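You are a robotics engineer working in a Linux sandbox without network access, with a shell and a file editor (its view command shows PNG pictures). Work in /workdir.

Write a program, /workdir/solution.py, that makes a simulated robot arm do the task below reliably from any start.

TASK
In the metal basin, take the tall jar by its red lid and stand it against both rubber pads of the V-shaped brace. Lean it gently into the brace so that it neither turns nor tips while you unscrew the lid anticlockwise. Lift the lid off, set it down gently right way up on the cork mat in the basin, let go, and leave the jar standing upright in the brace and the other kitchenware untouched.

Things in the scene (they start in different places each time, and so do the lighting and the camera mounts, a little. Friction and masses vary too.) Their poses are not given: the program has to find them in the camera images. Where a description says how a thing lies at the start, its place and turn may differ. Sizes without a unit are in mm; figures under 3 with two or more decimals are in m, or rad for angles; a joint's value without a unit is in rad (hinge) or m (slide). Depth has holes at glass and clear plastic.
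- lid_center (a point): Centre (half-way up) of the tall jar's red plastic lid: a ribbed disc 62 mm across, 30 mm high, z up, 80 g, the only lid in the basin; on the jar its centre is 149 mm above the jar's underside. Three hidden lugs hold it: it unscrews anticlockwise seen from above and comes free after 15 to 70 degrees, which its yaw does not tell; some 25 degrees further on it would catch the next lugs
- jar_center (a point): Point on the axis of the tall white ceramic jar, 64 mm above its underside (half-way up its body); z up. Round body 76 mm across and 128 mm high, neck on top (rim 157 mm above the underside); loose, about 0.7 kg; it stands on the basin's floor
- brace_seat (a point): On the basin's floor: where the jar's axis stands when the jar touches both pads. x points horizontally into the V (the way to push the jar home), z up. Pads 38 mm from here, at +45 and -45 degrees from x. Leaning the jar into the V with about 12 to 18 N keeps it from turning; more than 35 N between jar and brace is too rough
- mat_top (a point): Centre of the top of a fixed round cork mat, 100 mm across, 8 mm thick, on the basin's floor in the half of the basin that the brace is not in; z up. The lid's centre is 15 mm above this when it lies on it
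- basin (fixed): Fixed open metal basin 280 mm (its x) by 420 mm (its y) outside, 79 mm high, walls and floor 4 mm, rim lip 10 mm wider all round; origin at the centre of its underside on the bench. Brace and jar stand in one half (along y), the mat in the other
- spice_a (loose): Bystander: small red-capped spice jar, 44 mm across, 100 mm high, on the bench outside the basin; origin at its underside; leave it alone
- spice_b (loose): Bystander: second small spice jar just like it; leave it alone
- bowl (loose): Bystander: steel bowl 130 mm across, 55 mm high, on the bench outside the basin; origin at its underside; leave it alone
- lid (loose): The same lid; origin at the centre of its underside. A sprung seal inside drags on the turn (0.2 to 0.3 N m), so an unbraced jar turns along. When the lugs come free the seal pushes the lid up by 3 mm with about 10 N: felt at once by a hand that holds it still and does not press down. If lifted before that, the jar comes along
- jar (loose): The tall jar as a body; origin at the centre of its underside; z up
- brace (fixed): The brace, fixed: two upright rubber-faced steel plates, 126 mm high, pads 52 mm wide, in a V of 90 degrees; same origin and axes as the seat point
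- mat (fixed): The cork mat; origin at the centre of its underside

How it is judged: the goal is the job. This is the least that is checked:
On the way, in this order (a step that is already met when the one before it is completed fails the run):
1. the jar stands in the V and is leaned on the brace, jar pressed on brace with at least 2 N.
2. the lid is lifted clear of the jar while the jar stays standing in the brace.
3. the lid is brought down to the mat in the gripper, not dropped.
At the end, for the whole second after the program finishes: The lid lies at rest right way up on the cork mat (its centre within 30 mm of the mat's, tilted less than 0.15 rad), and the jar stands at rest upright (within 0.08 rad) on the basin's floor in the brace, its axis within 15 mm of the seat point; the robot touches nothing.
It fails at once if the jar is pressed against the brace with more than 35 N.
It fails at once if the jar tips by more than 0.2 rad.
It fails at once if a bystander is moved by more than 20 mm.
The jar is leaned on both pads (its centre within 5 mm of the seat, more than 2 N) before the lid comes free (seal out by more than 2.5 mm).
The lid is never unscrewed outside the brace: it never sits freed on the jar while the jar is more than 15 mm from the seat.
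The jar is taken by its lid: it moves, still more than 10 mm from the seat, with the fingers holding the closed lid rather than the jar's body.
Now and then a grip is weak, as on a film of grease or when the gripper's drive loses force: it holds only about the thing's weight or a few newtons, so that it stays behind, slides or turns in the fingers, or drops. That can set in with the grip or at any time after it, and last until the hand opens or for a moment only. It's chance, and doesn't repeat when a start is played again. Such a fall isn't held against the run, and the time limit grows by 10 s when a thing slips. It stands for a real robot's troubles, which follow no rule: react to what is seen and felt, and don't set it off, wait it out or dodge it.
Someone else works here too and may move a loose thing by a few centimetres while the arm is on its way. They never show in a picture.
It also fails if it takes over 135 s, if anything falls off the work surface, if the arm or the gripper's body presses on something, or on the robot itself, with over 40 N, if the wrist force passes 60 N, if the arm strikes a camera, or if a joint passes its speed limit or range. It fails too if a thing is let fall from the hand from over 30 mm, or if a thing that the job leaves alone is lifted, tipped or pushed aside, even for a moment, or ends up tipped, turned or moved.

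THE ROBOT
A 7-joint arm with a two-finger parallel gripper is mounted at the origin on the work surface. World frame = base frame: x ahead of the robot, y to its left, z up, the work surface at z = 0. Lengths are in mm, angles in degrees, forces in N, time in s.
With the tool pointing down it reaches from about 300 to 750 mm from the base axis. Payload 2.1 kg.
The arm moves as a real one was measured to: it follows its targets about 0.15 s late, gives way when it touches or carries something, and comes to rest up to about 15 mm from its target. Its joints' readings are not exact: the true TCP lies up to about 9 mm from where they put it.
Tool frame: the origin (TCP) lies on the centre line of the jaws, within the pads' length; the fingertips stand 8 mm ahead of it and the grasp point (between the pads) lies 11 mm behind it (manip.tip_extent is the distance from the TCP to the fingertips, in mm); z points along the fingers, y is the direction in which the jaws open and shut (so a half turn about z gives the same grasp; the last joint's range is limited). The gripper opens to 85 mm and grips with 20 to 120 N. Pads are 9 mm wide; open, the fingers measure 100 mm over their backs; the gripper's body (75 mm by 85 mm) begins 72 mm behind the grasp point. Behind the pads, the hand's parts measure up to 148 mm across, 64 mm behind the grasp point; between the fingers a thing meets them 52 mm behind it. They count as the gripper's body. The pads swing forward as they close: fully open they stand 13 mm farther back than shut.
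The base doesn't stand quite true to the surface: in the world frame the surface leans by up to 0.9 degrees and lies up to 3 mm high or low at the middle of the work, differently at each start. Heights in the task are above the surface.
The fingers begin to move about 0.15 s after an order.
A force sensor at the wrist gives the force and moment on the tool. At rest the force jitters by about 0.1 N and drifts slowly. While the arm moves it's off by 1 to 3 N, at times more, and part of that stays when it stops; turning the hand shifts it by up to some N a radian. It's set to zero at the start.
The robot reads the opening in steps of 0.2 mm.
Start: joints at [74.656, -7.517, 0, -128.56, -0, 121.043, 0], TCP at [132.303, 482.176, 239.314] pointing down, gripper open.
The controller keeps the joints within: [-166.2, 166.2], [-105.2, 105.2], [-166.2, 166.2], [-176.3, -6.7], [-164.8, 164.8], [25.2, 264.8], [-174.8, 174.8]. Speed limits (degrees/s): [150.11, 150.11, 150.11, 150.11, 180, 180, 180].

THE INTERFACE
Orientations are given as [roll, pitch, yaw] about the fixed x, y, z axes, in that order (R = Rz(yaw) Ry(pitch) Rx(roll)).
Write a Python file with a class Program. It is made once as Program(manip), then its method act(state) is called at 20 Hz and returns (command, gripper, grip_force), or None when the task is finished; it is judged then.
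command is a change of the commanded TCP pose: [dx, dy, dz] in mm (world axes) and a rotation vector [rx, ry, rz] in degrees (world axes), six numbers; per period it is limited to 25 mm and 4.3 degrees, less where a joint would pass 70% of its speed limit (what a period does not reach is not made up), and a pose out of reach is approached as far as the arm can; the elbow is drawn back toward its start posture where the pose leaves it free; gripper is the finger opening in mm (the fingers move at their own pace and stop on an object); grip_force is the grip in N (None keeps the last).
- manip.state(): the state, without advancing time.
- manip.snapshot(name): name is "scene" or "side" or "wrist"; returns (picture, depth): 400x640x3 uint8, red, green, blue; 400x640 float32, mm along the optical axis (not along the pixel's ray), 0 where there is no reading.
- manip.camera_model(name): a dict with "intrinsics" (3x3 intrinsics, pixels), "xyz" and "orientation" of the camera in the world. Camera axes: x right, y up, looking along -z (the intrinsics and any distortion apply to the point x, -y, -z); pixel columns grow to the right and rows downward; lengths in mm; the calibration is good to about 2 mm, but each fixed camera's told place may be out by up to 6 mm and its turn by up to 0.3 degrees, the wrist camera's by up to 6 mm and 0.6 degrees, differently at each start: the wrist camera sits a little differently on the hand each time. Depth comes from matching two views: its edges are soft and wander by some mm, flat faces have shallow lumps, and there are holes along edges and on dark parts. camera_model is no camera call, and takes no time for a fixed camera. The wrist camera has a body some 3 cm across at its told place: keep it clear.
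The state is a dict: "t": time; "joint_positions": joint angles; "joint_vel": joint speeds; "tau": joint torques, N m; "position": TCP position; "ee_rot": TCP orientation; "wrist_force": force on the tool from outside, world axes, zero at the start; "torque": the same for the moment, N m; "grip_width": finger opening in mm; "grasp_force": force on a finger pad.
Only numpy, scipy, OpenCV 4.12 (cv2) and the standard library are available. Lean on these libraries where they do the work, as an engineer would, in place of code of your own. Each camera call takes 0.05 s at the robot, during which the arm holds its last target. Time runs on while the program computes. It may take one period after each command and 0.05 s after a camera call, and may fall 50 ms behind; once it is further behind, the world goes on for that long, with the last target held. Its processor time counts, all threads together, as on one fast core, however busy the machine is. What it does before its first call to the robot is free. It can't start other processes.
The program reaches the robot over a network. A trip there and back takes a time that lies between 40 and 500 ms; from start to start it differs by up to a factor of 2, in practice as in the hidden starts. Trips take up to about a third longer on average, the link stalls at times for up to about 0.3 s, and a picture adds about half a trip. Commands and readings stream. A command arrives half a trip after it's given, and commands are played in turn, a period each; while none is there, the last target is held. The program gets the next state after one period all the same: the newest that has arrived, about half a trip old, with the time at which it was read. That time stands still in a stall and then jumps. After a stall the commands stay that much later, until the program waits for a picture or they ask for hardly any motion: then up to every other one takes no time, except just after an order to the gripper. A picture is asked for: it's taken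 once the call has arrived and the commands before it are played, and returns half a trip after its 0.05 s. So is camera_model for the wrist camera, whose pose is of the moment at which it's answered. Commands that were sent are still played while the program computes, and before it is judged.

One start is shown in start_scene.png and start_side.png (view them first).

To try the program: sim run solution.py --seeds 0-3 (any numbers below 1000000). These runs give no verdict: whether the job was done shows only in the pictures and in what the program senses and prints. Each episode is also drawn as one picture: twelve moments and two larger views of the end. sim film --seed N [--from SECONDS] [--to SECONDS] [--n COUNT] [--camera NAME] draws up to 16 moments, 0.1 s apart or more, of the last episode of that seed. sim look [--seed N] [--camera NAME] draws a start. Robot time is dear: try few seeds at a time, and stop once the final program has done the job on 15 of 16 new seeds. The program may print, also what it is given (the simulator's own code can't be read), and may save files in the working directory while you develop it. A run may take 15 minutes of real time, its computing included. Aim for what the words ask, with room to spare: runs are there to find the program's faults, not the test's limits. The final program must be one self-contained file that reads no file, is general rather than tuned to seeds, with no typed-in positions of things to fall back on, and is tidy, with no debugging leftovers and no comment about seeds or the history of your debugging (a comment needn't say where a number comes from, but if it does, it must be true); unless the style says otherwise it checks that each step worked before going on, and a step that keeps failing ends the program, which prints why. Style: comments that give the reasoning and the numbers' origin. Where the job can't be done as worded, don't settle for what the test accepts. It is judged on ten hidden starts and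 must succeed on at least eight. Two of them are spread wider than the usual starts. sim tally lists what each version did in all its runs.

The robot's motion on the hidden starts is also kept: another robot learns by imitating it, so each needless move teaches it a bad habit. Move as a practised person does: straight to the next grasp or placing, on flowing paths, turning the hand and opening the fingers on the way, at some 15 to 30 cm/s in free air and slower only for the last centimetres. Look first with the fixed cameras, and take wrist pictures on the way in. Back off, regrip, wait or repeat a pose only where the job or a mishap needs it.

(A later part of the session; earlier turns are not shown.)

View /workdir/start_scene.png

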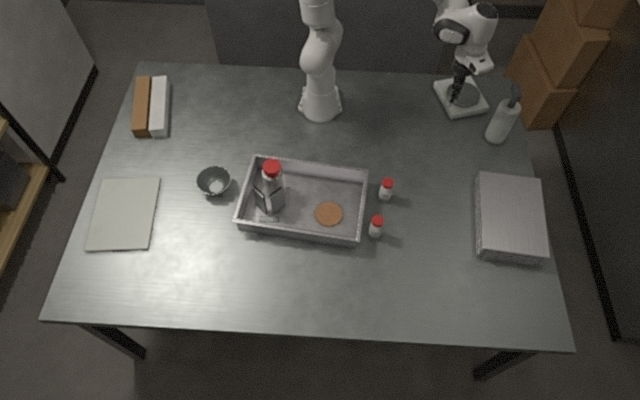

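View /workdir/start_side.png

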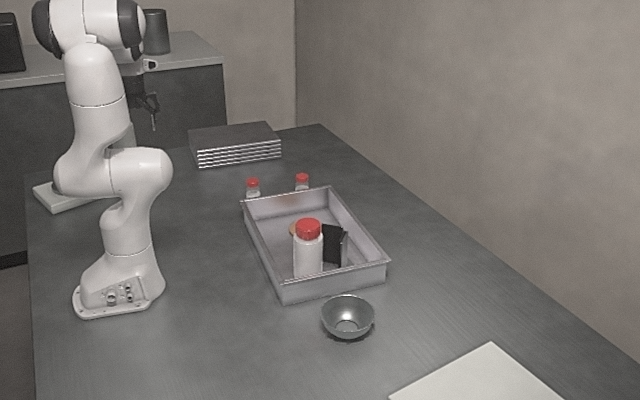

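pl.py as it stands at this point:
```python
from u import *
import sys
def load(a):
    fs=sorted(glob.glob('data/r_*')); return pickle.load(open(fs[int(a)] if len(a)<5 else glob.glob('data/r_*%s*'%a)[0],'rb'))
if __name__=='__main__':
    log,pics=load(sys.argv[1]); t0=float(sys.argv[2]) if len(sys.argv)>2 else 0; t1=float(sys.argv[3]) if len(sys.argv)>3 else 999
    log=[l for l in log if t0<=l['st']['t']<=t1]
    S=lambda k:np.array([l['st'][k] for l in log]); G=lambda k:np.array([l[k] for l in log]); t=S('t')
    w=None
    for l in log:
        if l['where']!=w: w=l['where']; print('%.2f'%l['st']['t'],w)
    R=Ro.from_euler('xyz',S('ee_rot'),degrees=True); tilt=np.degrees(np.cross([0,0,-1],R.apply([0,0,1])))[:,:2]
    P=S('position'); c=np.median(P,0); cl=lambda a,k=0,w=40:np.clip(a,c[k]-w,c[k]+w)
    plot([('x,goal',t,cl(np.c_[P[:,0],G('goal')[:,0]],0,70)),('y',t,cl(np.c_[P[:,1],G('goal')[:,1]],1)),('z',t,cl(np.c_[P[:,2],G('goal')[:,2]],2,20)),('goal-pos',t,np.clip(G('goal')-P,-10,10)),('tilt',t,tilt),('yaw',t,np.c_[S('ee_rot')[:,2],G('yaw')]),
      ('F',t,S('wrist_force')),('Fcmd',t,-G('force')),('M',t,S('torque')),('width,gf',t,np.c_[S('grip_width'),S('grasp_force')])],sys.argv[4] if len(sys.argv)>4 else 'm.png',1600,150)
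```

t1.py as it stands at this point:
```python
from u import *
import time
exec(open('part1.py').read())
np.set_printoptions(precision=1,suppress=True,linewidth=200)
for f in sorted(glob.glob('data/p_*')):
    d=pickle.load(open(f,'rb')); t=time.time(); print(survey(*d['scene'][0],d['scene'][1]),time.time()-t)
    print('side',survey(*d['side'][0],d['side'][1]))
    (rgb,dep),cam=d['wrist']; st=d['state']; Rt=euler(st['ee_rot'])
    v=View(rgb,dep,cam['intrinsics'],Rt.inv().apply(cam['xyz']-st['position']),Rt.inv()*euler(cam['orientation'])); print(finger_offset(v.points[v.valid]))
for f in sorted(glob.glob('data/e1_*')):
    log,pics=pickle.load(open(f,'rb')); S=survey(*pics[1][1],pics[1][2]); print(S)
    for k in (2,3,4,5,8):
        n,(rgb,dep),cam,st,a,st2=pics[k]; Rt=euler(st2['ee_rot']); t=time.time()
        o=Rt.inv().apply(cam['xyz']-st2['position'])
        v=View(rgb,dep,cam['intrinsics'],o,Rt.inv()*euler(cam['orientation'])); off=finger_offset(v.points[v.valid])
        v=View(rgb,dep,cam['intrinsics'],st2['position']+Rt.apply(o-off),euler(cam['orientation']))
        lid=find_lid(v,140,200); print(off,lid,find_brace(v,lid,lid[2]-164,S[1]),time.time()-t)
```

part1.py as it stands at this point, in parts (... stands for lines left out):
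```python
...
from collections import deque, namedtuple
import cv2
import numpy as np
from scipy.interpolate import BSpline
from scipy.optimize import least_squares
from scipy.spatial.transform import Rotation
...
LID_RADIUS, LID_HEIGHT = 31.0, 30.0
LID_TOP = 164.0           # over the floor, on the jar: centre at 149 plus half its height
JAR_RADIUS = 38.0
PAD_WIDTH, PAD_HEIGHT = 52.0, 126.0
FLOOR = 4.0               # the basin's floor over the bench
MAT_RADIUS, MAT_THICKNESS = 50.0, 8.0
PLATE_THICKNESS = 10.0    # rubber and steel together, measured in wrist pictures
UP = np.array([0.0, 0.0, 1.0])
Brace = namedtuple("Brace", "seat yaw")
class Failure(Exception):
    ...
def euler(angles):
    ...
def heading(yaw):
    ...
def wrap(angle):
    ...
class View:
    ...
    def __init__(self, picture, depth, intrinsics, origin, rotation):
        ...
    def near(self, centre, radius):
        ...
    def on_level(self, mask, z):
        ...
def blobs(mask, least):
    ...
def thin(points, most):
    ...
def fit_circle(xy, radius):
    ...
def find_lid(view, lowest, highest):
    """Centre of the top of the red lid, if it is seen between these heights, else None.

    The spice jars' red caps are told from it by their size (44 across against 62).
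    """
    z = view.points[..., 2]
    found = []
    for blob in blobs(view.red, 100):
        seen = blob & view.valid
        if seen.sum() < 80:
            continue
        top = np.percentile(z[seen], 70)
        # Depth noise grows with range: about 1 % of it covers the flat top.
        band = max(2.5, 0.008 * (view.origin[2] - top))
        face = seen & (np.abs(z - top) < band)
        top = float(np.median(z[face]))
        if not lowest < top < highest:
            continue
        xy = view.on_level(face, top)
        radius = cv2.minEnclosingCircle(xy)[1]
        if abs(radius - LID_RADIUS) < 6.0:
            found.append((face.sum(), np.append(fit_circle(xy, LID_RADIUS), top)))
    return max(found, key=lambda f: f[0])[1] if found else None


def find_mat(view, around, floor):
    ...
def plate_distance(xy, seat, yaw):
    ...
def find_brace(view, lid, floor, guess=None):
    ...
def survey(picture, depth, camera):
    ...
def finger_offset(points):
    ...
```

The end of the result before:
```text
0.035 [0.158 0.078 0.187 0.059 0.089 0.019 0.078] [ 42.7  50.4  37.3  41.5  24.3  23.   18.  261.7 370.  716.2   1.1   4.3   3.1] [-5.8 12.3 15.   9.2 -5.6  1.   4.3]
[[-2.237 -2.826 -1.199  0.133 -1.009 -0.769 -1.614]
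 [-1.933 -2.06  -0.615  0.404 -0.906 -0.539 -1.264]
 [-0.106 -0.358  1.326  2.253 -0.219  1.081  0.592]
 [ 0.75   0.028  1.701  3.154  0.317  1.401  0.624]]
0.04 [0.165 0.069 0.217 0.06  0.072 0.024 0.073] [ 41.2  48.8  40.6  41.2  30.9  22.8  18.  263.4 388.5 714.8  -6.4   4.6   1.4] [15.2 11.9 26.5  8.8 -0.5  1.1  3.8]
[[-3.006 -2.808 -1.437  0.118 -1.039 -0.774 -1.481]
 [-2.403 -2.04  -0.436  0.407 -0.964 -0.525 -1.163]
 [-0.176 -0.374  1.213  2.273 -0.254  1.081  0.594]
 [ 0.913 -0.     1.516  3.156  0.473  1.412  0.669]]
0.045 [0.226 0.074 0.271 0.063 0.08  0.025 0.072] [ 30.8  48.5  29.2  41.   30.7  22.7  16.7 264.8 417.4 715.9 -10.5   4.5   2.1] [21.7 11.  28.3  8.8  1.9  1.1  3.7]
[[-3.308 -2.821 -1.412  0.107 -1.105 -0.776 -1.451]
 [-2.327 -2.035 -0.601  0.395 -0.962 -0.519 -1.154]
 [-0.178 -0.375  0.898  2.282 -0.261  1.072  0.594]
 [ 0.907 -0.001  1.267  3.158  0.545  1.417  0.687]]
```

```bash
cd /workdir; python3 -c "
from pl import *
np.set_printoptions(precision=1,suppress=True,linewidth=220)
log,pics=load('06337802006')
for p in pics: print(p[0],p[1],p[3]['t'],p[3]['position'],p[3]['joint_vel'])
for l in log[40:110]: print('%.2f'%l['st']['t'],l['goal'],l['sp']-l['goal'],l['st']['position'],l['st']['joint_vel'],l['sliding'],l['st']['grip_width'],l['opening'])
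ims=[p[2][0][...,::-1] for p in pics if p[0]=='pic' and p[1]=='wrist']; print(len(ims))
cv2.imwrite('m.png',np.vstack([np.hstack(ims[:4]),np.hstack(ims[4:8])]))
"; python3 pl.py 06337802006 20 32 m1.png >/dev/null
```

View /workdir/m.png

```text
model wrist 0.175 [132.3 482.2 238.2] [-0.   0.   0.  -0.2 -0.  -0.  -0.1]
pic scene 0.7333 [132.3 482.2 238.2] [-0.   0.1  0.1 -0.  -0.1  0.1  0. ]
model scene 0.7333 [132.3 482.2 238.2] [-0.   0.1  0.1 -0.  -0.1  0.1  0. ]
pic wrist 4.7833 [618.1   5.5 217.4] [-1.7 -1.3  1.7  0.  -0.8 -0.   0.9]
pic wrist 7.9583 [612.2   2.2 150.1] [-0.7  0.1  0.6 -0.  -0.2 -0.  -0. ]
pic wrist 21.775 [673.4 -18.1 151.8] [ 0.   0.1  0.1 -0.   0.   0.1  0.1]
pic wrist 28.075 [674.7 -18.4 155.3] [ 0.   0.   0.1 -0.1 -0.2 -0.  -0.1]
pic wrist 30.675 [672.7 -18.8 155.5] [ 0.1 -0.1  0.1 -0.1  0.   0.1 -0.1]
pic wrist 33.45 [673.3 -21.  206.4] [-0.   0.  -0.  -0.  -0.  -0.2 -0.1]
pic wrist 37.9417 [ 663.3 -239.1   24.6] [-0.1 -0.1  0.1  0.2 -0.   0.1  0.1]
pic wrist 40.6167 [ 662.  -238.1  118.2] [-0.  -0.3  0.   0.1 -0.1  0.1  0.2]
2.80 [481.7 137.9 272.4] [ 4.8 -5.1  0.3] [372.7 238.8 266.4] [-20.8   0.3 -12.9   5.8  -2.3  -0.  -15.1] [-1.   1.  -1.   1.  -1.  -0.4 -1. ] 85.05 85.0
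2.83 [491.6 128.2 272.1] [ 6.2 -4.1 -0.2] [378.5 232.2 267.5] [-21.    1.3 -12.6   7.   -1.7   0.1 -15.2] [-1.  1. -1.  1. -1. -0. -1.] 85.05 85.0
2.90 [501.4 118.5 271.7] [ 7.5 -3.3 -0.6] [390.3 219.  269.9] [-20.7   4.6 -12.5   9.6  -0.7  -0.1 -16.2] [-1.   1.  -1.   1.  -1.   0.4 -1. ] 85.05 85.0
2.94 [511.2 108.8 271.2] [ 8.8 -2.4 -1.1] [397.8 210.9 271.3] [-20.4   7.1 -12.4  11.9   0.1  -0.1 -16.3] [-1.   1.  -1.   1.  -0.9  0.8 -1. ] 85.05 85.0
3.01 [521.1  99.1 270.4] [ 9.2 -1.7 -1.3] [410.5 198.1 273.6] [-19.6  11.8 -11.9  16.   -0.1   0.2 -16.3] [-1.   1.  -1.   1.  -0.5  1.  -1. ] 85.05 85.0
3.06 [530.9  89.4 269.4] [ 8.9 -1.4 -1.3] [420.5 188.6 275.1] [-19.3  15.6 -11.4  18.9   0.1  -0.3 -16. ] [-1.   1.  -1.   1.  -0.1  1.  -1. ] 85.05 85.0
3.11 [540.7  79.7 268.2] [ 8.6 -1.1 -1.3] [430.8 179.2 276.4] [-18.7  19.4 -10.9  21.5   0.   -0.8 -16. ] [-1.   1.  -1.   1.   0.3  1.  -1. ] 85.05 85.0
3.15 [550.5  70.1 266.6] [ 8.3 -0.8 -1.2] [439.5 171.3 277. ] [-18.3  22.3 -10.5  23.1   0.2  -1.2 -16.4] [-1.   1.  -1.   1.   0.7  1.  -1. ] 85.05 85.0
3.21 [560.3  60.5 264.7] [ 8.1 -0.7 -1.3] [451.8 159.9 277.1] [-18.1  25.7 -10.2  24.   -0.   -0.3 -16.6] [-1.  1. -1.  1.  1.  1. -1.] 85.05 85.0
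3.26 [569.9  50.9 262.3] [ 8.1 -0.9 -1.3] [462.4 150.  276.5] [-18.1  27.7  -9.9  24.2  -0.   -0.1 -17. ] [-1.  1. -1.  1.  1.  1. -1.] 85.05 85.0
3.30 [579.   42.  259.5] [ 8.1 -1.  -1.3] [471.  141.5 275.5] [-18.5  28.6  -9.8  24.4   3.3  -0.  -18.7] [-1.  1. -1.  1.  1.  1. -1.] 85.05 85.0
3.36 [587.1  34.  256.2] [ 8.1 -1.3 -1.4] [482.5 130.  273.9] [-18.9  29.   -9.5  24.9   8.3  -0.1 -21.7] [-1.  1. -1.  1.  1.  1. -1.] 85.05 85.0
3.41 [594.3  26.9 252.6] [ 8.  -1.5 -1.4] [492.2 120.4 272.6] [-19.5  28.9  -9.4  25.9  11.5  -0.1 -23.3] [-1.  1. -1.  1.  1.  1. -1.] 85.05 85.0
3.45 [600.6  20.7 248.6] [ 8.  -1.6 -1.4] [500.2 112.5 271.7] [-19.8  28.7  -9.1  26.4  14.1  -0.1 -24.6] [-1.  1. -1.  1.  1.  1. -1.] 85.05 85.0
3.51 [605.8  15.6 244.1] [ 8.  -1.9 -1.4] [511.3 101.6 270.8] [-20.6  29.2  -9.   27.5  18.8   0.1 -26. ] [-1.  1. -1.  1.  1.  1. -1.] 85.05 85.0
3.55 [610.   11.5 239.4] [ 7.9 -1.3 -1.4] [519.3  93.9 270.2] [-21.1  29.7  -8.6  28.3  20.7   0.  -26.8] [-1.   1.  -0.6  1.   1.   1.  -1. ] 85.05 85.0
3.60 [612.9   8.6 234.5] [ 7.6 -0.8 -1.6] [529.   84.6 269.5] [-22.2  30.4  -7.9  29.1  22.5  -0.1 -27.8] [-1.   1.  -0.2  0.9  1.   1.  -1. ] 85.05 85.0
3.66 [614.8   6.7 229.9] [ 6.8 -0.3 -2.5] [540.4  73.6 268.5] [-23.3  31.7  -6.5  30.1  24.1  -0.1 -28.7] [-1.   1.   0.2  0.5  1.   1.  -1. ] 85.05 85.0
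3.70 [615.7   5.8 225.9] [ 5.9  0.2 -3.5] [548.5  65.7 267.5] [-24.1  32.7  -5.3  30.4  24.3  -0.  -28.9] [-1.   1.   0.6  0.1  1.   1.  -1. ] 85.05 85.0
3.76 [616.1   5.4 222.9] [ 5.2  0.7 -4.5] [559.8  54.4 265.6] [-25.1  33.9  -3.   30.8  21.6  -0.1 -29. ] [-1.   1.   1.  -0.3  1.   1.  -1. ] 85.05 85.0
3.79 [616.2   5.3 220.9] [ 4.4  0.5 -5.5] [566.1  48.1 264.2] [-24.8  34.3  -1.5  30.8  20.3  -0.2 -28.4] [-1.   1.   1.  -0.7  1.   1.  -1. ] 85.05 85.0
3.86 [616.3   5.3 219.9] [ 3.8  0.1 -6.2] [578.2  36.  260.6] [-23.4  34.3  -0.3  29.7  18.   -0.1 -26.2] [-1.   1.   1.  -1.   0.8  1.  -0.9] 85.05 85.0
3.91 [616.3   5.3 219.9] [ 3.5 -0.4 -5.4] [586.4  27.8 257. ] [-20.7  33.9  -0.1  27.9  16.1   0.1 -24.3] [-1.   0.7  1.  -1.   0.4  1.  -0.5] 85.05 85.0
3.96 [616.3   5.3 219.9] [ 3.  -0.7 -4.4] [593.9  20.3 252.9] [-18.3  32.4   0.2  25.4  14.5   0.2 -21.9] [-1.   0.4  1.  -1.  -0.   1.  -0.1] 85.05 85.0
4.01 [616.3   5.3 219.9] [ 2.5 -1.1 -3.3] [600.3  13.9 248.2] [-17.7  29.9   2.8  22.3  12.    0.2 -18.7] [-1.  -0.   1.  -1.  -0.4  1.   0.3] 85.05 85.0
4.06 [616.3   5.3 219.9] [ 1.9 -1.4 -2.1] [605.5   8.7 243.1] [-17.3  26.7   6.2  18.7   9.1   0.2 -15. ] [-1.  -0.4  1.  -1.  -0.8  1.   0.7] 85.05 85.0
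4.10 [616.3   5.3 219.9] [ 1.4 -1.5 -1. ] [608.9   5.6 238.6] [-15.9  23.7   8.2  15.1   6.7   0.2 -11.6] [-1.  -0.8  1.  -1.  -1.   1.   1. ] 85.05 85.0
4.15 [616.3   5.3 219.9] [ 1.2 -1.4 -0.5] [611.6   3.3 232.8] [-13.8  19.1  10.    9.4   4.2   1.9  -8. ] [-1. -1.  1. -1. -1.  1.  1.] 85.05 85.0
4.20 [617.9   5.3 216.7] [-0.7 -1.6  2.2] [613.3   2.3 227. ] [-11.3  14.4  10.8   3.1   1.9   6.2  -4.8] [-1. -1.  1. -1. -1.  1.  1.] 85.05 85.0
4.92 [617.5   4.9 214.9] [-0.7 -1.6  2.2] [618.1   5.3 217.8] [-0.2  0.1  0.3 -0.1 -0.2  0.2  0.1] [-1. -1.  1. -1. -1.  1.  1.] 85.05 85.0
4.97 [616.9   4.3 212.2] [-0.6 -1.6  2. ] [618.1   5.3 217.7] [-0.2  0.   0.3 -0.  -0.   0.   0.1] [-1.  -0.9  1.  -1.  -1.   1.   1. ] 85.05 85.0
5.03 [616.1   3.6 208.4] [-0.3 -1.7  1.1] [618.1   5.3 217.7] [-0.2 -0.1  0.2  0.2 -0.1  0.   0. ] [-1.  -0.6  1.  -1.  -1.   1.   0.7] 85.05 85.0
5.07 [615.3   2.7 203.6] [ 0.1 -1.8 -0. ] [618.1   5.3 217.7] [ 0.1 -0.   0.2  0.1  0.  -0.   0.1] [-1.  -0.2  1.  -1.  -1.   1.   0.3] 85.05 85.0
5.12 [614.4   1.9 197.9] [ 0.6 -1.9 -1.2] [618.1   5.4 217.7] [-0.1 -0.  -0.1  0.   0.1  0.1 -0.1] [-1.   0.2  1.  -1.  -1.   1.  -0.1] 85.05 85.0
5.17 [613.8   1.3 192.2] [ 1.  -2.1 -2.3] [618.1   5.4 217.7] [-0.1  0.1  0.  -0.  -0.1  0.   0.1] [-1.   0.6  1.  -1.  -1.   1.  -0.5] 85.05 85.0
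5.22 [613.7   1.2 187.1] [ 1.5 -2.1 -3.5] [618.1   5.4 217.7] [-0.1 -0.   0.2  0.  -0.1  0.  -0. ] [-1.   1.   1.  -1.  -1.   1.  -0.7] 85.05 85.0
5.28 [613.7   1.2 183. ] [ 1.5 -2.1 -3.6] [618.1   5.4 217.7] [-0.  -0.   0.  -0.1  0.   0.1 -0. ] [-1.   1.   1.  -1.  -1.   1.  -0.6] 85.05 85.0
5.32 [613.7   1.2 180. ] [ 1.5 -2.1 -3.6] [618.1   5.4 217.7] [-0.8  0.   0.8 -0.1 -0.5  0.   0.1] [-1.   1.   1.  -1.  -1.   1.  -0.3] 85.05 85.0
5.38 [613.7   1.2 177.1] [ 1.5 -2.  -3.6] [617.9   5.3 217.5] [-3.1  0.   3.4 -0.7 -1.2  0.2  0.6] [-1.  1.  1. -1. -1.  1.  0.] 85.05 85.0
5.42 [613.7   1.2 174.1] [ 1.5 -1.9 -3.6] [617.4   5.2 216.7] [-5.3 -0.   5.1 -2.3 -1.7  0.4  0.6] [-1.   1.   1.  -1.  -1.   1.   0.3] 85.05 85.0
5.47 [613.7   1.2 171.2] [ 1.5 -1.8 -3.6] [616.5   4.9 215.2] [-6.5 -0.1  6.6 -5.2 -1.9  3.9  0. ] [-1.   1.   1.  -1.  -1.   1.   0.6] 85.05 85.0
5.52 [613.7   1.2 168.3] [ 1.4 -1.8 -3.6] [615.7   4.5 213.1] [-7.6 -0.1  7.8 -8.2 -2.3  7.4  0.1] [-1.   1.   1.  -1.  -1.   1.   0.9] 85.05 85.0
5.57 [613.7   1.2 165.4] [ 1.4 -1.7 -3.6] [614.4   3.7 209.4] [ -8.3   0.1   8.3 -11.4  -2.3  10.6   0.1] [-1.  1.  1. -1. -1.  1.  1.] 85.05 85.0
5.62 [613.7   1.2 162.5] [ 1.3 -1.7 -3.6] [612.8   2.9 204.7] [ -8.4   1.2   8.7 -13.   -2.4  13.7   0. ] [-1.  1.  1. -1. -1.  1.  1.] 85.05 85.0
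5.67 [613.7   1.2 159.6] [ 1.3 -1.7 -3.6] [611.2   1.9 198.1] [ -8.3   3.8   8.7 -12.7  -1.4  15.7  -2.5] [-1.  1.  1. -1. -1.  1.  1.] 85.05 85.0
5.70 [613.7   1.2 156.7] [ 1.2 -1.7 -3.6] [610.6   1.6 194.9] [ -8.    4.9   8.7 -11.9  -0.7  15.9  -3.2] [-1.  1.  1. -1. -1.  1.  1.] 85.05 85.0
5.78 [613.7   1.2 153.9] [ 1.1 -1.7 -3.6] [609.7   1.1 185.6] [-7.   7.3  7.8 -7.9 -0.2 14.6 -0.3] [-1.  1.  1. -1. -1.  1.  1.] 85.05 85.0
5.83 [613.7   1.2 152.1] [ 1.1 -1.7 -3.6] [609.7   1.  180. ] [-6.1  7.5  6.9 -4.9 -0.  12.2  0. ] [-1.  1.  1. -1. -1.  1.  1.] 85.05 85.0
5.88 [613.7   1.2 151.2] [ 1.  -1.7 -3.6] [610.    1.1 175.4] [-5.4  6.7  6.2 -2.7  0.   9.6 -0.1] [-1.  1.  1. -1. -1.  1.  1.] 85.05 85.0
5.92 [613.7   1.2 151.2] [ 0.8 -1.6 -2.8] [610.5   1.2 171.9] [-5.   5.3  5.7 -1.5  0.2  7.8  0. ] [-1.   0.7  1.  -1.  -1.   1.   1. ] 85.05 85.0
5.97 [613.7   1.2 151.2] [ 0.5 -1.6 -2. ] [611.    1.2 169.2] [-4.7  4.1  5.3 -1.6  0.2  6.5  0. ] [-1.   0.5  1.  -1.  -1.   1.   1. ] 85.05 85.0
6.03 [613.7   1.2 151.2] [ 0.2 -1.6 -1.2] [611.3   1.1 166.9] [-4.9  3.2  5.3 -2.   0.1  5.9  0.9] [-1.   0.2  1.  -1.  -1.   1.   1. ] 85.05 85.0
6.08 [613.7   1.2 151.2] [-0.  -1.5 -0.5] [611.4   1.1 164.7] [-5.2  2.8  5.4 -2.7 -0.1  6.   1.6] [-1. -0.  1. -1. -1.  1.  1.] 85.05 85.0
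6.12 [613.7   1.2 151.2] [-0.3 -1.5  0.2] [611.3   1.  162.4] [-5.6  2.4  5.8 -3.4  0.1  6.6  1. ] [-1.  -0.3  1.  -1.  -1.   1.   1. ] 85.05 0
6.17 [613.7   1.2 151.2] [-0.5 -1.5  0.9] [611.2   1.  159.9] [-5.8  2.6  6.1 -3.9 -0.1  7.1  0.6] [-1.  -0.5  1.  -1.  -1.   1.   1. ] 85.05 0
6.22 [613.7   1.2 151.2] [-0.8 -1.4  1.6] [610.9   1.  157.2] [-5.5  3.   6.3 -4.   0.   7.5  0.5] [-1.  -0.7  1.  -1.  -1.   1.   1. ] 85.05 0
6.28 [613.7   1.2 151.2] [-1.  -1.4  2.3] [610.7   1.1 154.3] [-5.7  3.3  6.2 -3.8  0.2  7.7  0.2] [-1.  -0.9  1.  -1.  -1.   1.   1. ] 85.05 0
6.33 [613.7   1.2 151.2] [-1.1 -1.4  2.5] [610.6   1.2 151.5] [-5.3  3.5  5.9 -3.1  0.1  6.9  0.1] [-1. -1.  1. -1. -1.  1.  1.] 85.05 0
6.38 [613.7   1.2 151.2] [-1.1 -1.4  2.5] [610.6   1.3 149.1] [-5.1  3.   5.6 -1.9 -0.1  5.3  0.3] [-1. -1.  1. -1. -1.  1.  1.] 85.05 0
6.42 [613.7   1.2 151.2] [-1.1 -1.4  2.5] [610.7   1.4 147.7] [-4.9  1.7  5.3 -0.8 -0.5  3.5  0.6] [-1. -1.  1. -1. -1.  1.  1.] 85.05 0
6.47 [613.7   1.2 151.2] [-1.1 -1.4  2.5] [610.9   1.4 147.1] [-4.7 -0.4  5.1  0.1 -1.2  1.   0.6] [-1. -1.  1. -1. -1.  1.  1.] 85.05 0
6.53 [613.7   1.2 151.2] [-1.1 -1.4  2.5] [611.3   1.4 147.1] [-4.3 -0.   4.2  0.1 -0.9  2.   0.5] [-1. -1.  1. -1. -1.  1.  1.] 85.05 0
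6.57 [613.7   1.2 151.2] [-1.1 -1.3  2.5] [611.6   1.3 147.1] [-4.4 -0.1  4.1 -0.1 -1.2  1.3  0.7] [-1. -1.  1. -1. -1.  1.  1.] 85.05 0
6.62 [613.7   1.2 151.2] [-1.1 -1.3  2.5] [611.9   1.2 147.1] [-4.4 -0.2  4.4  0.  -1.1  0.8  0.6] [-1. -1.  1. -1. -1.  1.  1.] 85.05 0
6.67 [613.7   1.2 151.2] [-1.1 -1.3  2.5] [612.    1.1 147.3] [-4.4 -0.8  4.3  0.1 -1.3  0.   0.8] [-1. -1.  1. -1. -1.  1.  1.] 81.47999999999999 0
6.72 [613.7   1.2 151.2] [-1.1 -1.3  2.5] [612.2   1.  147.8] [-4.4 -1.5  4.7 -0.  -1.5 -0.   0.8] [-1. -1.  1. -1. -1.  1.  1.] 72.87 0
6.78 [613.7   1.2 151.2] [-1.1 -1.3  2.5] [612.4   1.1 148.6] [-4.5 -2.3  4.9 -0.1  2.5 -3.8  0.9] [-1. -1.  1. -1. -1.  1.  1.] 65.31 0
6.83 [613.7   1.2 151.2] [-1.1 -1.3  2.5] [612.8   1.6 150.1] [-3.6 -4.6  4.4 -0.6 -3.  -0.7  2.2] [-1. -1.  1. -1. -1.  1.  1.] 59.01 0
6.87 [613.7   1.2 151.2] [-1.1 -1.3  2.5] [612.7   1.7 150.7] [-4.2 -0.8  4.4 -1.8 -1.5  0.1  1.3] [-1. -1.  1. -1. -1.  1.  1.] 59.01 0
6.92 [613.7   1.2 151.2] [-1.1 -1.3  2.5] [612.1   2.  150.2] [-3.9 -0.4  4.6 -0.  -1.7  1.5  0.7] [-1. -1.  1. -1. -1.  1.  1.] 59.01 0
8
```

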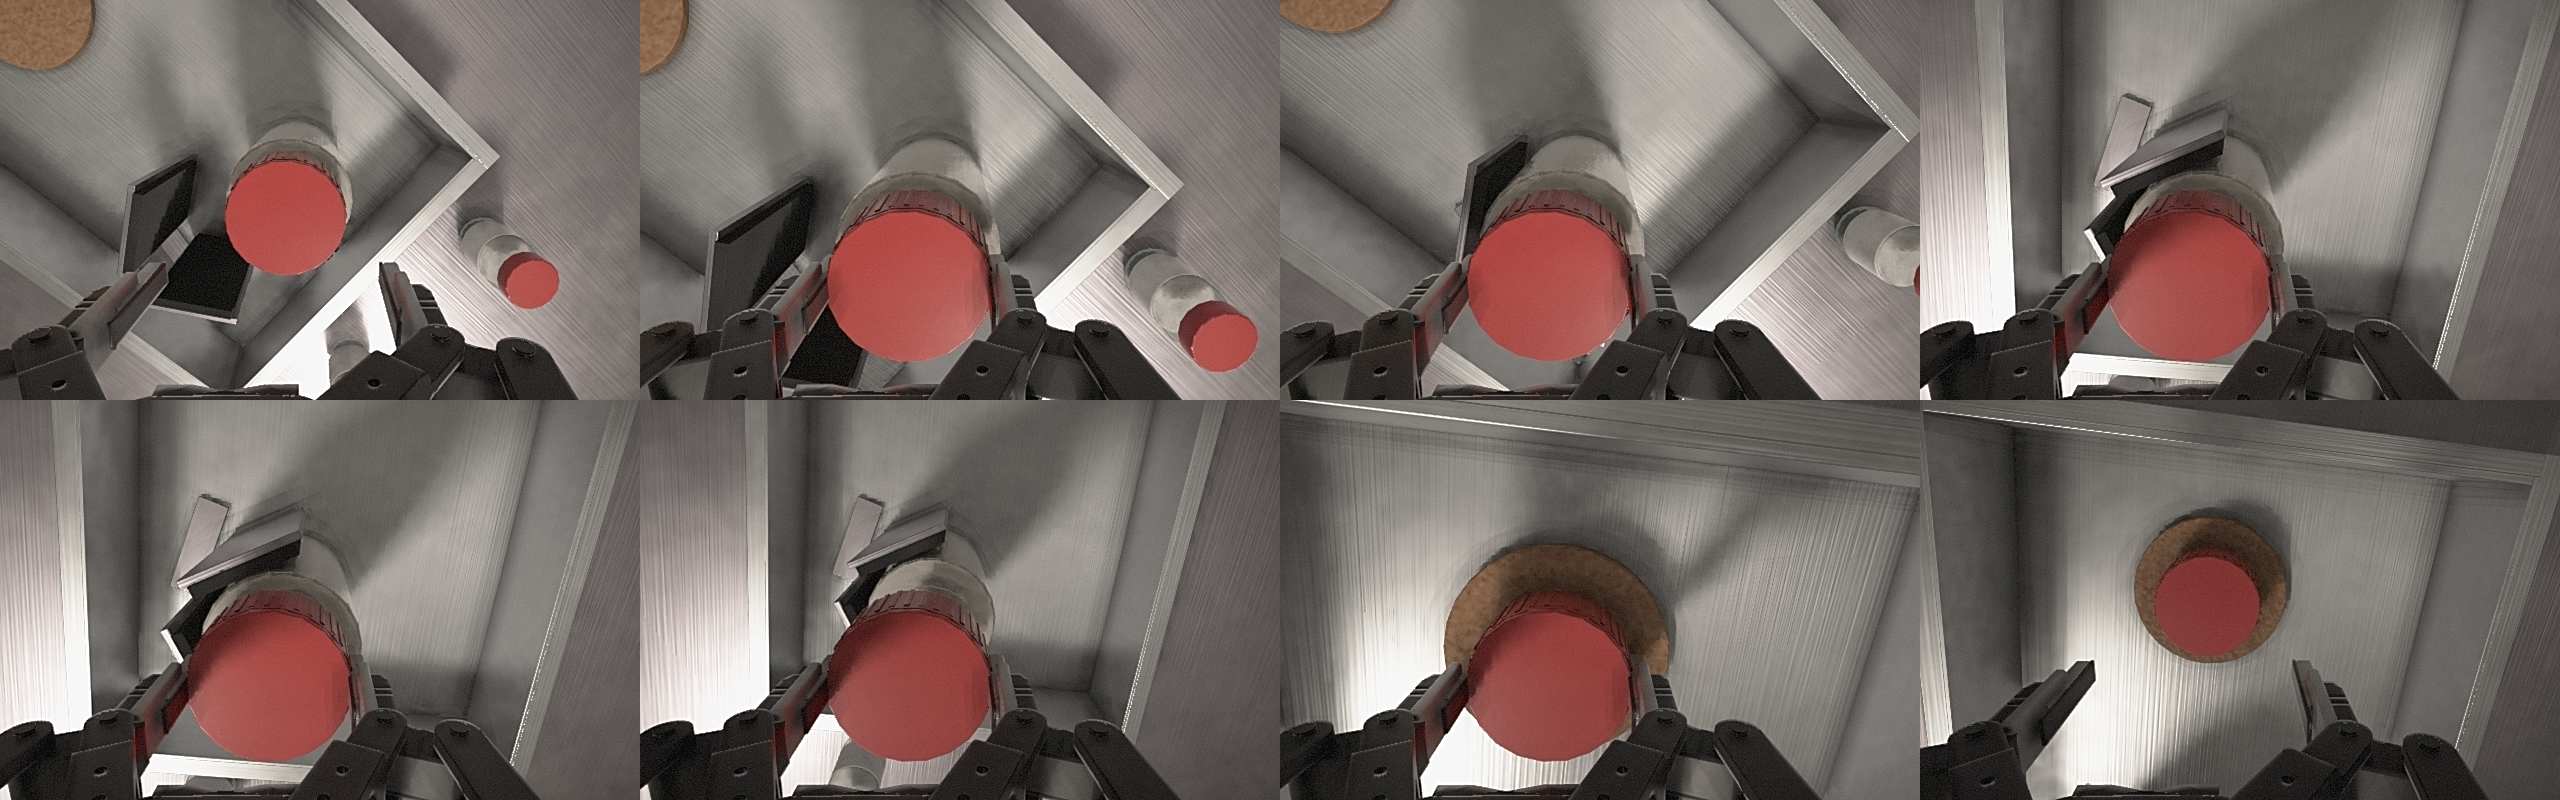

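```bash
cd /workdir; cat > a4.py <<'E'
from pl import *
exec(open('part1.py').read())
np.set_printoptions(precision=1,suppress=True,linewidth=220)
ser=[]
for a in ('06337802006','10845248907'):
    log,pics=load(a); cam=pics[0][2]; s0=log[0]['st']; s0=pics[0][3]; Ri=euler(s0['ee_rot']).inv(); o=Ri.apply(cam['xyz']-s0['position']); Rc=Ri*euler(cam['orientation']); off=None
    for k,p in enumerate([p for p in pics if p[:2]==('pic','wrist')]):
        st=p[3]; Rt=euler(st['ee_rot'])
        v=View(*p[2],cam['intrinsics'],o,Rc)
        if off is None: off=finger_offset(v.points[v.valid])
        if k in(0,1):
            T=v.points[v.valid]-off; T=T[(T[:,2]<5)]
            print('profile',[(z,round(float(np.percentile(np.abs(T[(T[:,2]>z-5)&(T[:,2]<z+5)&(T[:,0]<-3)&(T[:,0]>-40),1]),99)))) for z in range(-20,-100,-10) if ((T[:,2]>z-5)&(T[:,2]<z+5)&(T[:,0]<-3)&(T[:,0]>-40)).sum()>20])
        v=View(*p[2],cam['intrinsics'],st['position']+Rt.apply(o-off),Rt*Rc); lid=find_lid(v,20,250)
        P=v.points[v.near(lid,37)&~v.near(lid,33.5)&~v.red]; h=lid[2]-P[:,2]; h=h[(h>28)&(h<48)]
        print(k,lid,Rt.inv().apply(lid-st['position']),len(h),np.percentile(h,[10,25,50,75]) if len(h) else '',find_brace(v,lid,lid[2]-164))
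    log=[l for l in log if 15<l['st']['t']<31]; S=lambda k:np.array([l['st'][k] for l in log]); R=euler(S('ee_rot'))
    M=R.inv().apply(S('torque')); F=R.inv().apply(S('wrist_force'))
    ser+=[('Mz tool, -world',S('t'),np.c_[M[:,2],-S('torque')[:,2]]),('Fz',S('t'),S('wrist_force')[:,2]),('z',S('t'),S('position')[:,2])]
plot(ser,'m.png',1500,200)
E
python3 a4.py
```

View /workdir/m.png

```text
profile [(-20, 55), (-30, 57), (-40, 57), (-50, 57), (-60, 73), (-70, 73), (-80, 73), (-90, 71)]
0 [613.6   1.1 173.2] [-6.4  0.1 44.2] 938 [35.4 36.6 37.9 39.9] Brace(seat=array([672.9, -18.5,   9.2]), yaw=np.float64(-15.16252378506934))
profile [(-20, 37), (-30, 44), (-40, 44), (-50, 65), (-60, 62), (-70, 61), (-80, 63), (-90, 63)]
1 [612.    2.6 168.4] [  0.2  -0.5 -18.3] 1838 [35.6 36.5 37.8 39.7] Brace(seat=array([669. , -17.8,   4.4]), yaw=np.float64(-14.725033823438395))
2 [673.  -18.1 170.1] [ -0.2  -0.4 -18.3] 2088 [35.9 36.4 37.1 38.2] None
Traceback (most recent call last):
  File "/workdir/a4.py", line 15, in <module>
    P=v.points[v.near(lid,37)&~v.near(lid,33.5)&~v.red]; h=lid[2]-P[:,2]; h=h[(h>28)&(h<48)]
               ~~~~~~^^^^^^^^
  File "<string>", line 63, in near
TypeError: 'NoneType' object is not subscriptable
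```

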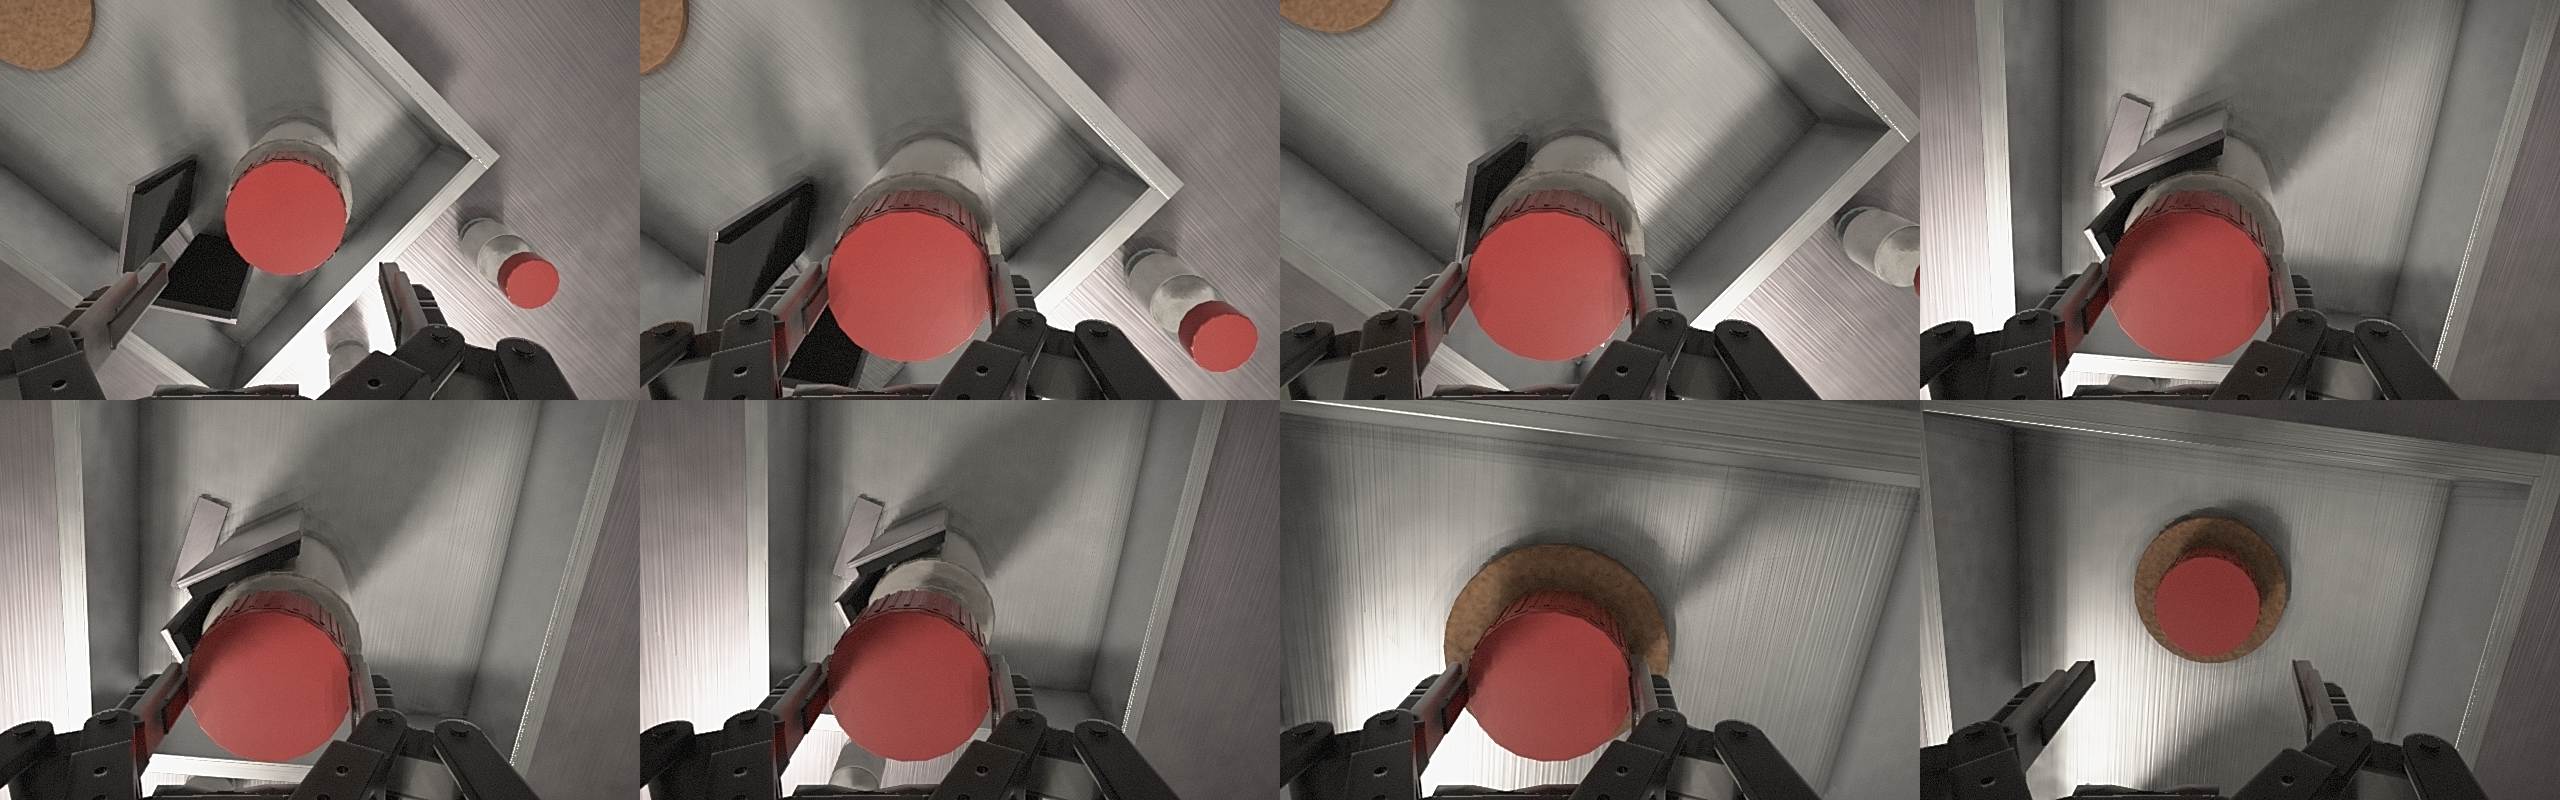

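```bash
cd /workdir; python3 - <<'E'
s=open('part1.py').read()
a=s.index("        top = np.percentile(z[seen], 70)"); b=s.index("    return max(found")
s=s[:a]+'''        top = np.median(z[seen])
        # Depth noise grows with range: a band of 0.8 % of it covers the flat top.
        band = max(2.5, 0.008 * (view.origin[2] - top))
        top = np.median(z[seen & (np.abs(z - top) < 2 * band)])
        face = (seen & (np.abs(z - top) < band)).astype(np.uint8)
        # Fill the depth's pinholes, then cut off the pads, which glow red beside the lid.
        size = 2 * int(0.1 * np.sqrt(face.sum())) + 1
        face = cv2.morphologyEx(face, cv2.MORPH_CLOSE, np.ones((3, 3), np.uint8))
        face = cv2.morphologyEx(face, cv2.MORPH_OPEN, cv2.getStructuringElement(cv2.MORPH_ELLIPSE, (size, size))) > 0
        if not (lowest < top < highest and face.any()):
            continue
        xy = view.on_level(face, top)
        if abs(cv2.minEnclosingCircle(xy)[1] - LID_RADIUS) < 5.0:
            found.append((face.sum(), np.append(fit_circle(xy, LID_RADIUS), top)))
'''+s[b:]
open('part1.py','w').write(s)
E
python3 a4.py; python3 t1.py
```

View /workdir/m.png

```text
profile [(-20, 55), (-30, 57), (-40, 57), (-50, 57), (-60, 73), (-70, 73), (-80, 73), (-90, 71)]
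0 [613.6   1.1 173.2] [-6.5  0.  44.2] 925 [35.3 36.5 37.8 39.9] Brace(seat=array([672.4, -18.9,   9.2]), yaw=np.float64(-14.996812243885614))
profile [(-20, 37), (-30, 44), (-40, 44), (-50, 65), (-60, 62), (-70, 61), (-80, 63), (-90, 63)]
1 [612.4   2.2 168.4] [  0.2   0.1 -18.3] 1949 [35.8 36.7 37.8 39.7] Brace(seat=array([669. , -17.7,   4.4]), yaw=np.float64(-15.039249498601265))
2 [673.4 -18.5 170.1] [ -0.1   0.2 -18.3] 2027 [35.8 36.3 37.1 38.1] None
3 [674.9 -18.4 173.6] [  0.2   0.2 -18.3] 1667 [39.6 40.2 41.  42.1] Brace(seat=array([677.1, -18.7,   9.6]), yaw=np.float64(-59.79302174097532))
4 [673.1 -18.6 173.8] [  0.3   0.3 -18.3] 1620 [40.2 40.8 41.6 42.8] Brace(seat=array([674.4, -16.9,   9.8]), yaw=np.float64(-17.753765999245843))
5 [673.7 -21.  224.7] [  0.    0.3 -18.3] 3 [32.5 36.7 43.7 45.4] Brace(seat=array([699.7,  31.6,  60.7]), yaw=np.float64(3.7177638520207097))
6 [ 663.4 -239.    42.9] [  0.3   0.1 -18.3] 1898 [29.2 29.6 30.3 31. ] Brace(seat=array([ 522.1, -263.7, -121.1]), yaw=np.float64(-4.618238499177664))
7 [ 665.1 -240.9   42.1] [-3.6  2.7 76. ] 885 [28.4 28.8 29.6 30.4] Brace(seat=array([ 529.6, -268.9, -121.9]), yaw=np.float64(4.900565430470522))
profile [(-20, 53), (-30, 57), (-40, 56), (-50, 57), (-60, 74), (-70, 72), (-80, 72), (-90, 68)]
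0 [567.3 -77.3 167.6] [-11.7   8.2  41.7] 1070 [35.8 36.6 37.5 39.3] Brace(seat=array([ 617.8, -112.4,    3.6]), yaw=np.float64(-28.547246682693185))
profile [(-20, 39), (-30, 44), (-40, 44), (-50, 67), (-60, 62), (-70, 61), (-80, 62), (-90, 60)]
1 [566.1 -76.2 166.8] [  0.1   0.  -16.9] 2092 [35.9 36.5 37.4 39.2] Brace(seat=array([ 616. , -111.3,    2.8]), yaw=np.float64(-28.21319635750237))
2 [ 619.9 -113.7  167.2] [ -0.1  -0.1 -16.9] 1908 [35.5 36.1 37.  38.3] None
3 [ 621.9 -113.8  170.6] [  0.2  -0.1 -16.9] 1565 [39.2 39.8 40.6 41.8] Brace(seat=array([ 622.2, -112.6,    6.6]), yaw=np.float64(-31.363885621334532))
4 [ 620.1 -112.7  170.3] [ -0.    0.1 -16.9] 1568 [39.6 40.2 41.  42.9] Brace(seat=array([ 620.9, -112.4,    6.3]), yaw=np.float64(-31.1682187074328))
5 [ 617.5 -114.1  219.7] [  0.   -0.1 -16.9] 10 [31.  34.3 38.8 41.3] Brace(seat=array([706.5, -15.5,  55.7]), yaw=np.float64(-116.40891044778834))
6 [685.9 101.7  42.7] [  0.1  -0.3 -16.9] 1831 [29.2 29.6 30.1 30.6] Brace(seat=array([ 553.5,   67.1, -121.3]), yaw=np.float64(-3.590704687405349))
7 [687.1 100.6  43. ] [ 0.3  2.3 68.4] 980 [28.9 29.4 30.  30.5] Brace(seat=array([ 522.4,   76.3, -121. ]), yaw=np.float64(-4.161463549987616))
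(array([595.1,  -6.6, 163.2]), Brace(seat=array([655.6, -17.1,   4. ]), yaw=np.float64(4.258170835341161)), array([654.6, 206.1,  12. ])) 0.06330347061157227
side (array([582.4, -24.4, 160.1]), Brace(seat=array([645.9, -28.6,   4. ]), yaw=np.float64(4.549004369318084)), array([635.7, 188.1,  12. ]))
[ 3.2  4.7 -2.5]
(array([ 562.2, -153.8,  164.7]), Brace(seat=array([ 601.9, -131.3,    4. ]), yaw=np.float64(4.653678332306413)), array([677.9,  81.6,  12. ])) 0.04943442344665527
side None
[ 3.9 -1.3 -4. ]
(array([614.7,   6.2, 163.3]), Brace(seat=array([670.8,  -9.9,   4. ]), yaw=np.float64(-13.165847887515724)), array([ 665.3, -230.2,   12. ]))
[ 0.4  0.3 -4.7] [614.   -0.1 167.4] Brace(seat=array([674.8, -18.9,   3.4]), yaw=np.float64(-15.997631158622)) 0.04187774658203125
[ 0.5  0.4 -4.5] [613.2   0.9 167.4] Brace(seat=array([673. , -19. ,   3.4]), yaw=np.float64(-15.232880185173201)) 0.04455447196960449
[ 0.5  0.4 -4.2] [612.4   1.6 167.8] Brace(seat=array([671.4, -18.6,   3.8]), yaw=np.float64(-15.333541314527679)) 0.05951046943664551
[ 0.5  0.4 -4.4] [613.8   2.  167.4] Brace(seat=array([673. , -17.1,   3.4]), yaw=np.float64(-16.30656479354724)) 0.05694389343261719
[ 0.5  0.4 -4.5] [613.    1.3 167.5] Brace(seat=array([673. , -18.5,   3.5]), yaw=np.float64(-15.937973584225176)) 0.0415041446685791
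(array([571.5, -61.5, 162.1]), Brace(seat=array([617.8, -96.9,   4. ]), yaw=np.float64(-25.539019743140273)), array([690. , 117.6,  12. ]))
[ 5.1 -0.2 -1.7] [566.7 -78.4 166.9] Brace(seat=array([ 619.5, -113.6,    2.9]), yaw=np.float64(-28.803341094519595)) 0.03992605209350586
[ 5.  -0.3 -1.1] [567.3 -77.2 167.2] Brace(seat=array([ 618.9, -112.1,    3.2]), yaw=np.float64(-29.346192317865984)) 0.050920724868774414
[ 5.1 -0.3 -1.4] [566.6 -77.  166.9] Brace(seat=array([ 618.2, -111.7,    2.9]), yaw=np.float64(-29.728210812669488)) 0.053143978118896484
[ 5.  -0.2 -0.9] [568.6 -77.6 167.5] Brace(seat=array([ 618.7, -111.6,    3.5]), yaw=np.float64(-29.31303910113496)) 0.06197404861450195
[ 5.1 -0.3 -1.5] [567.6 -76.1 166.9] Brace(seat=array([ 618.4, -111.9,    2.9]), yaw=np.float64(-28.83917854234005)) 0.04241752624511719
```

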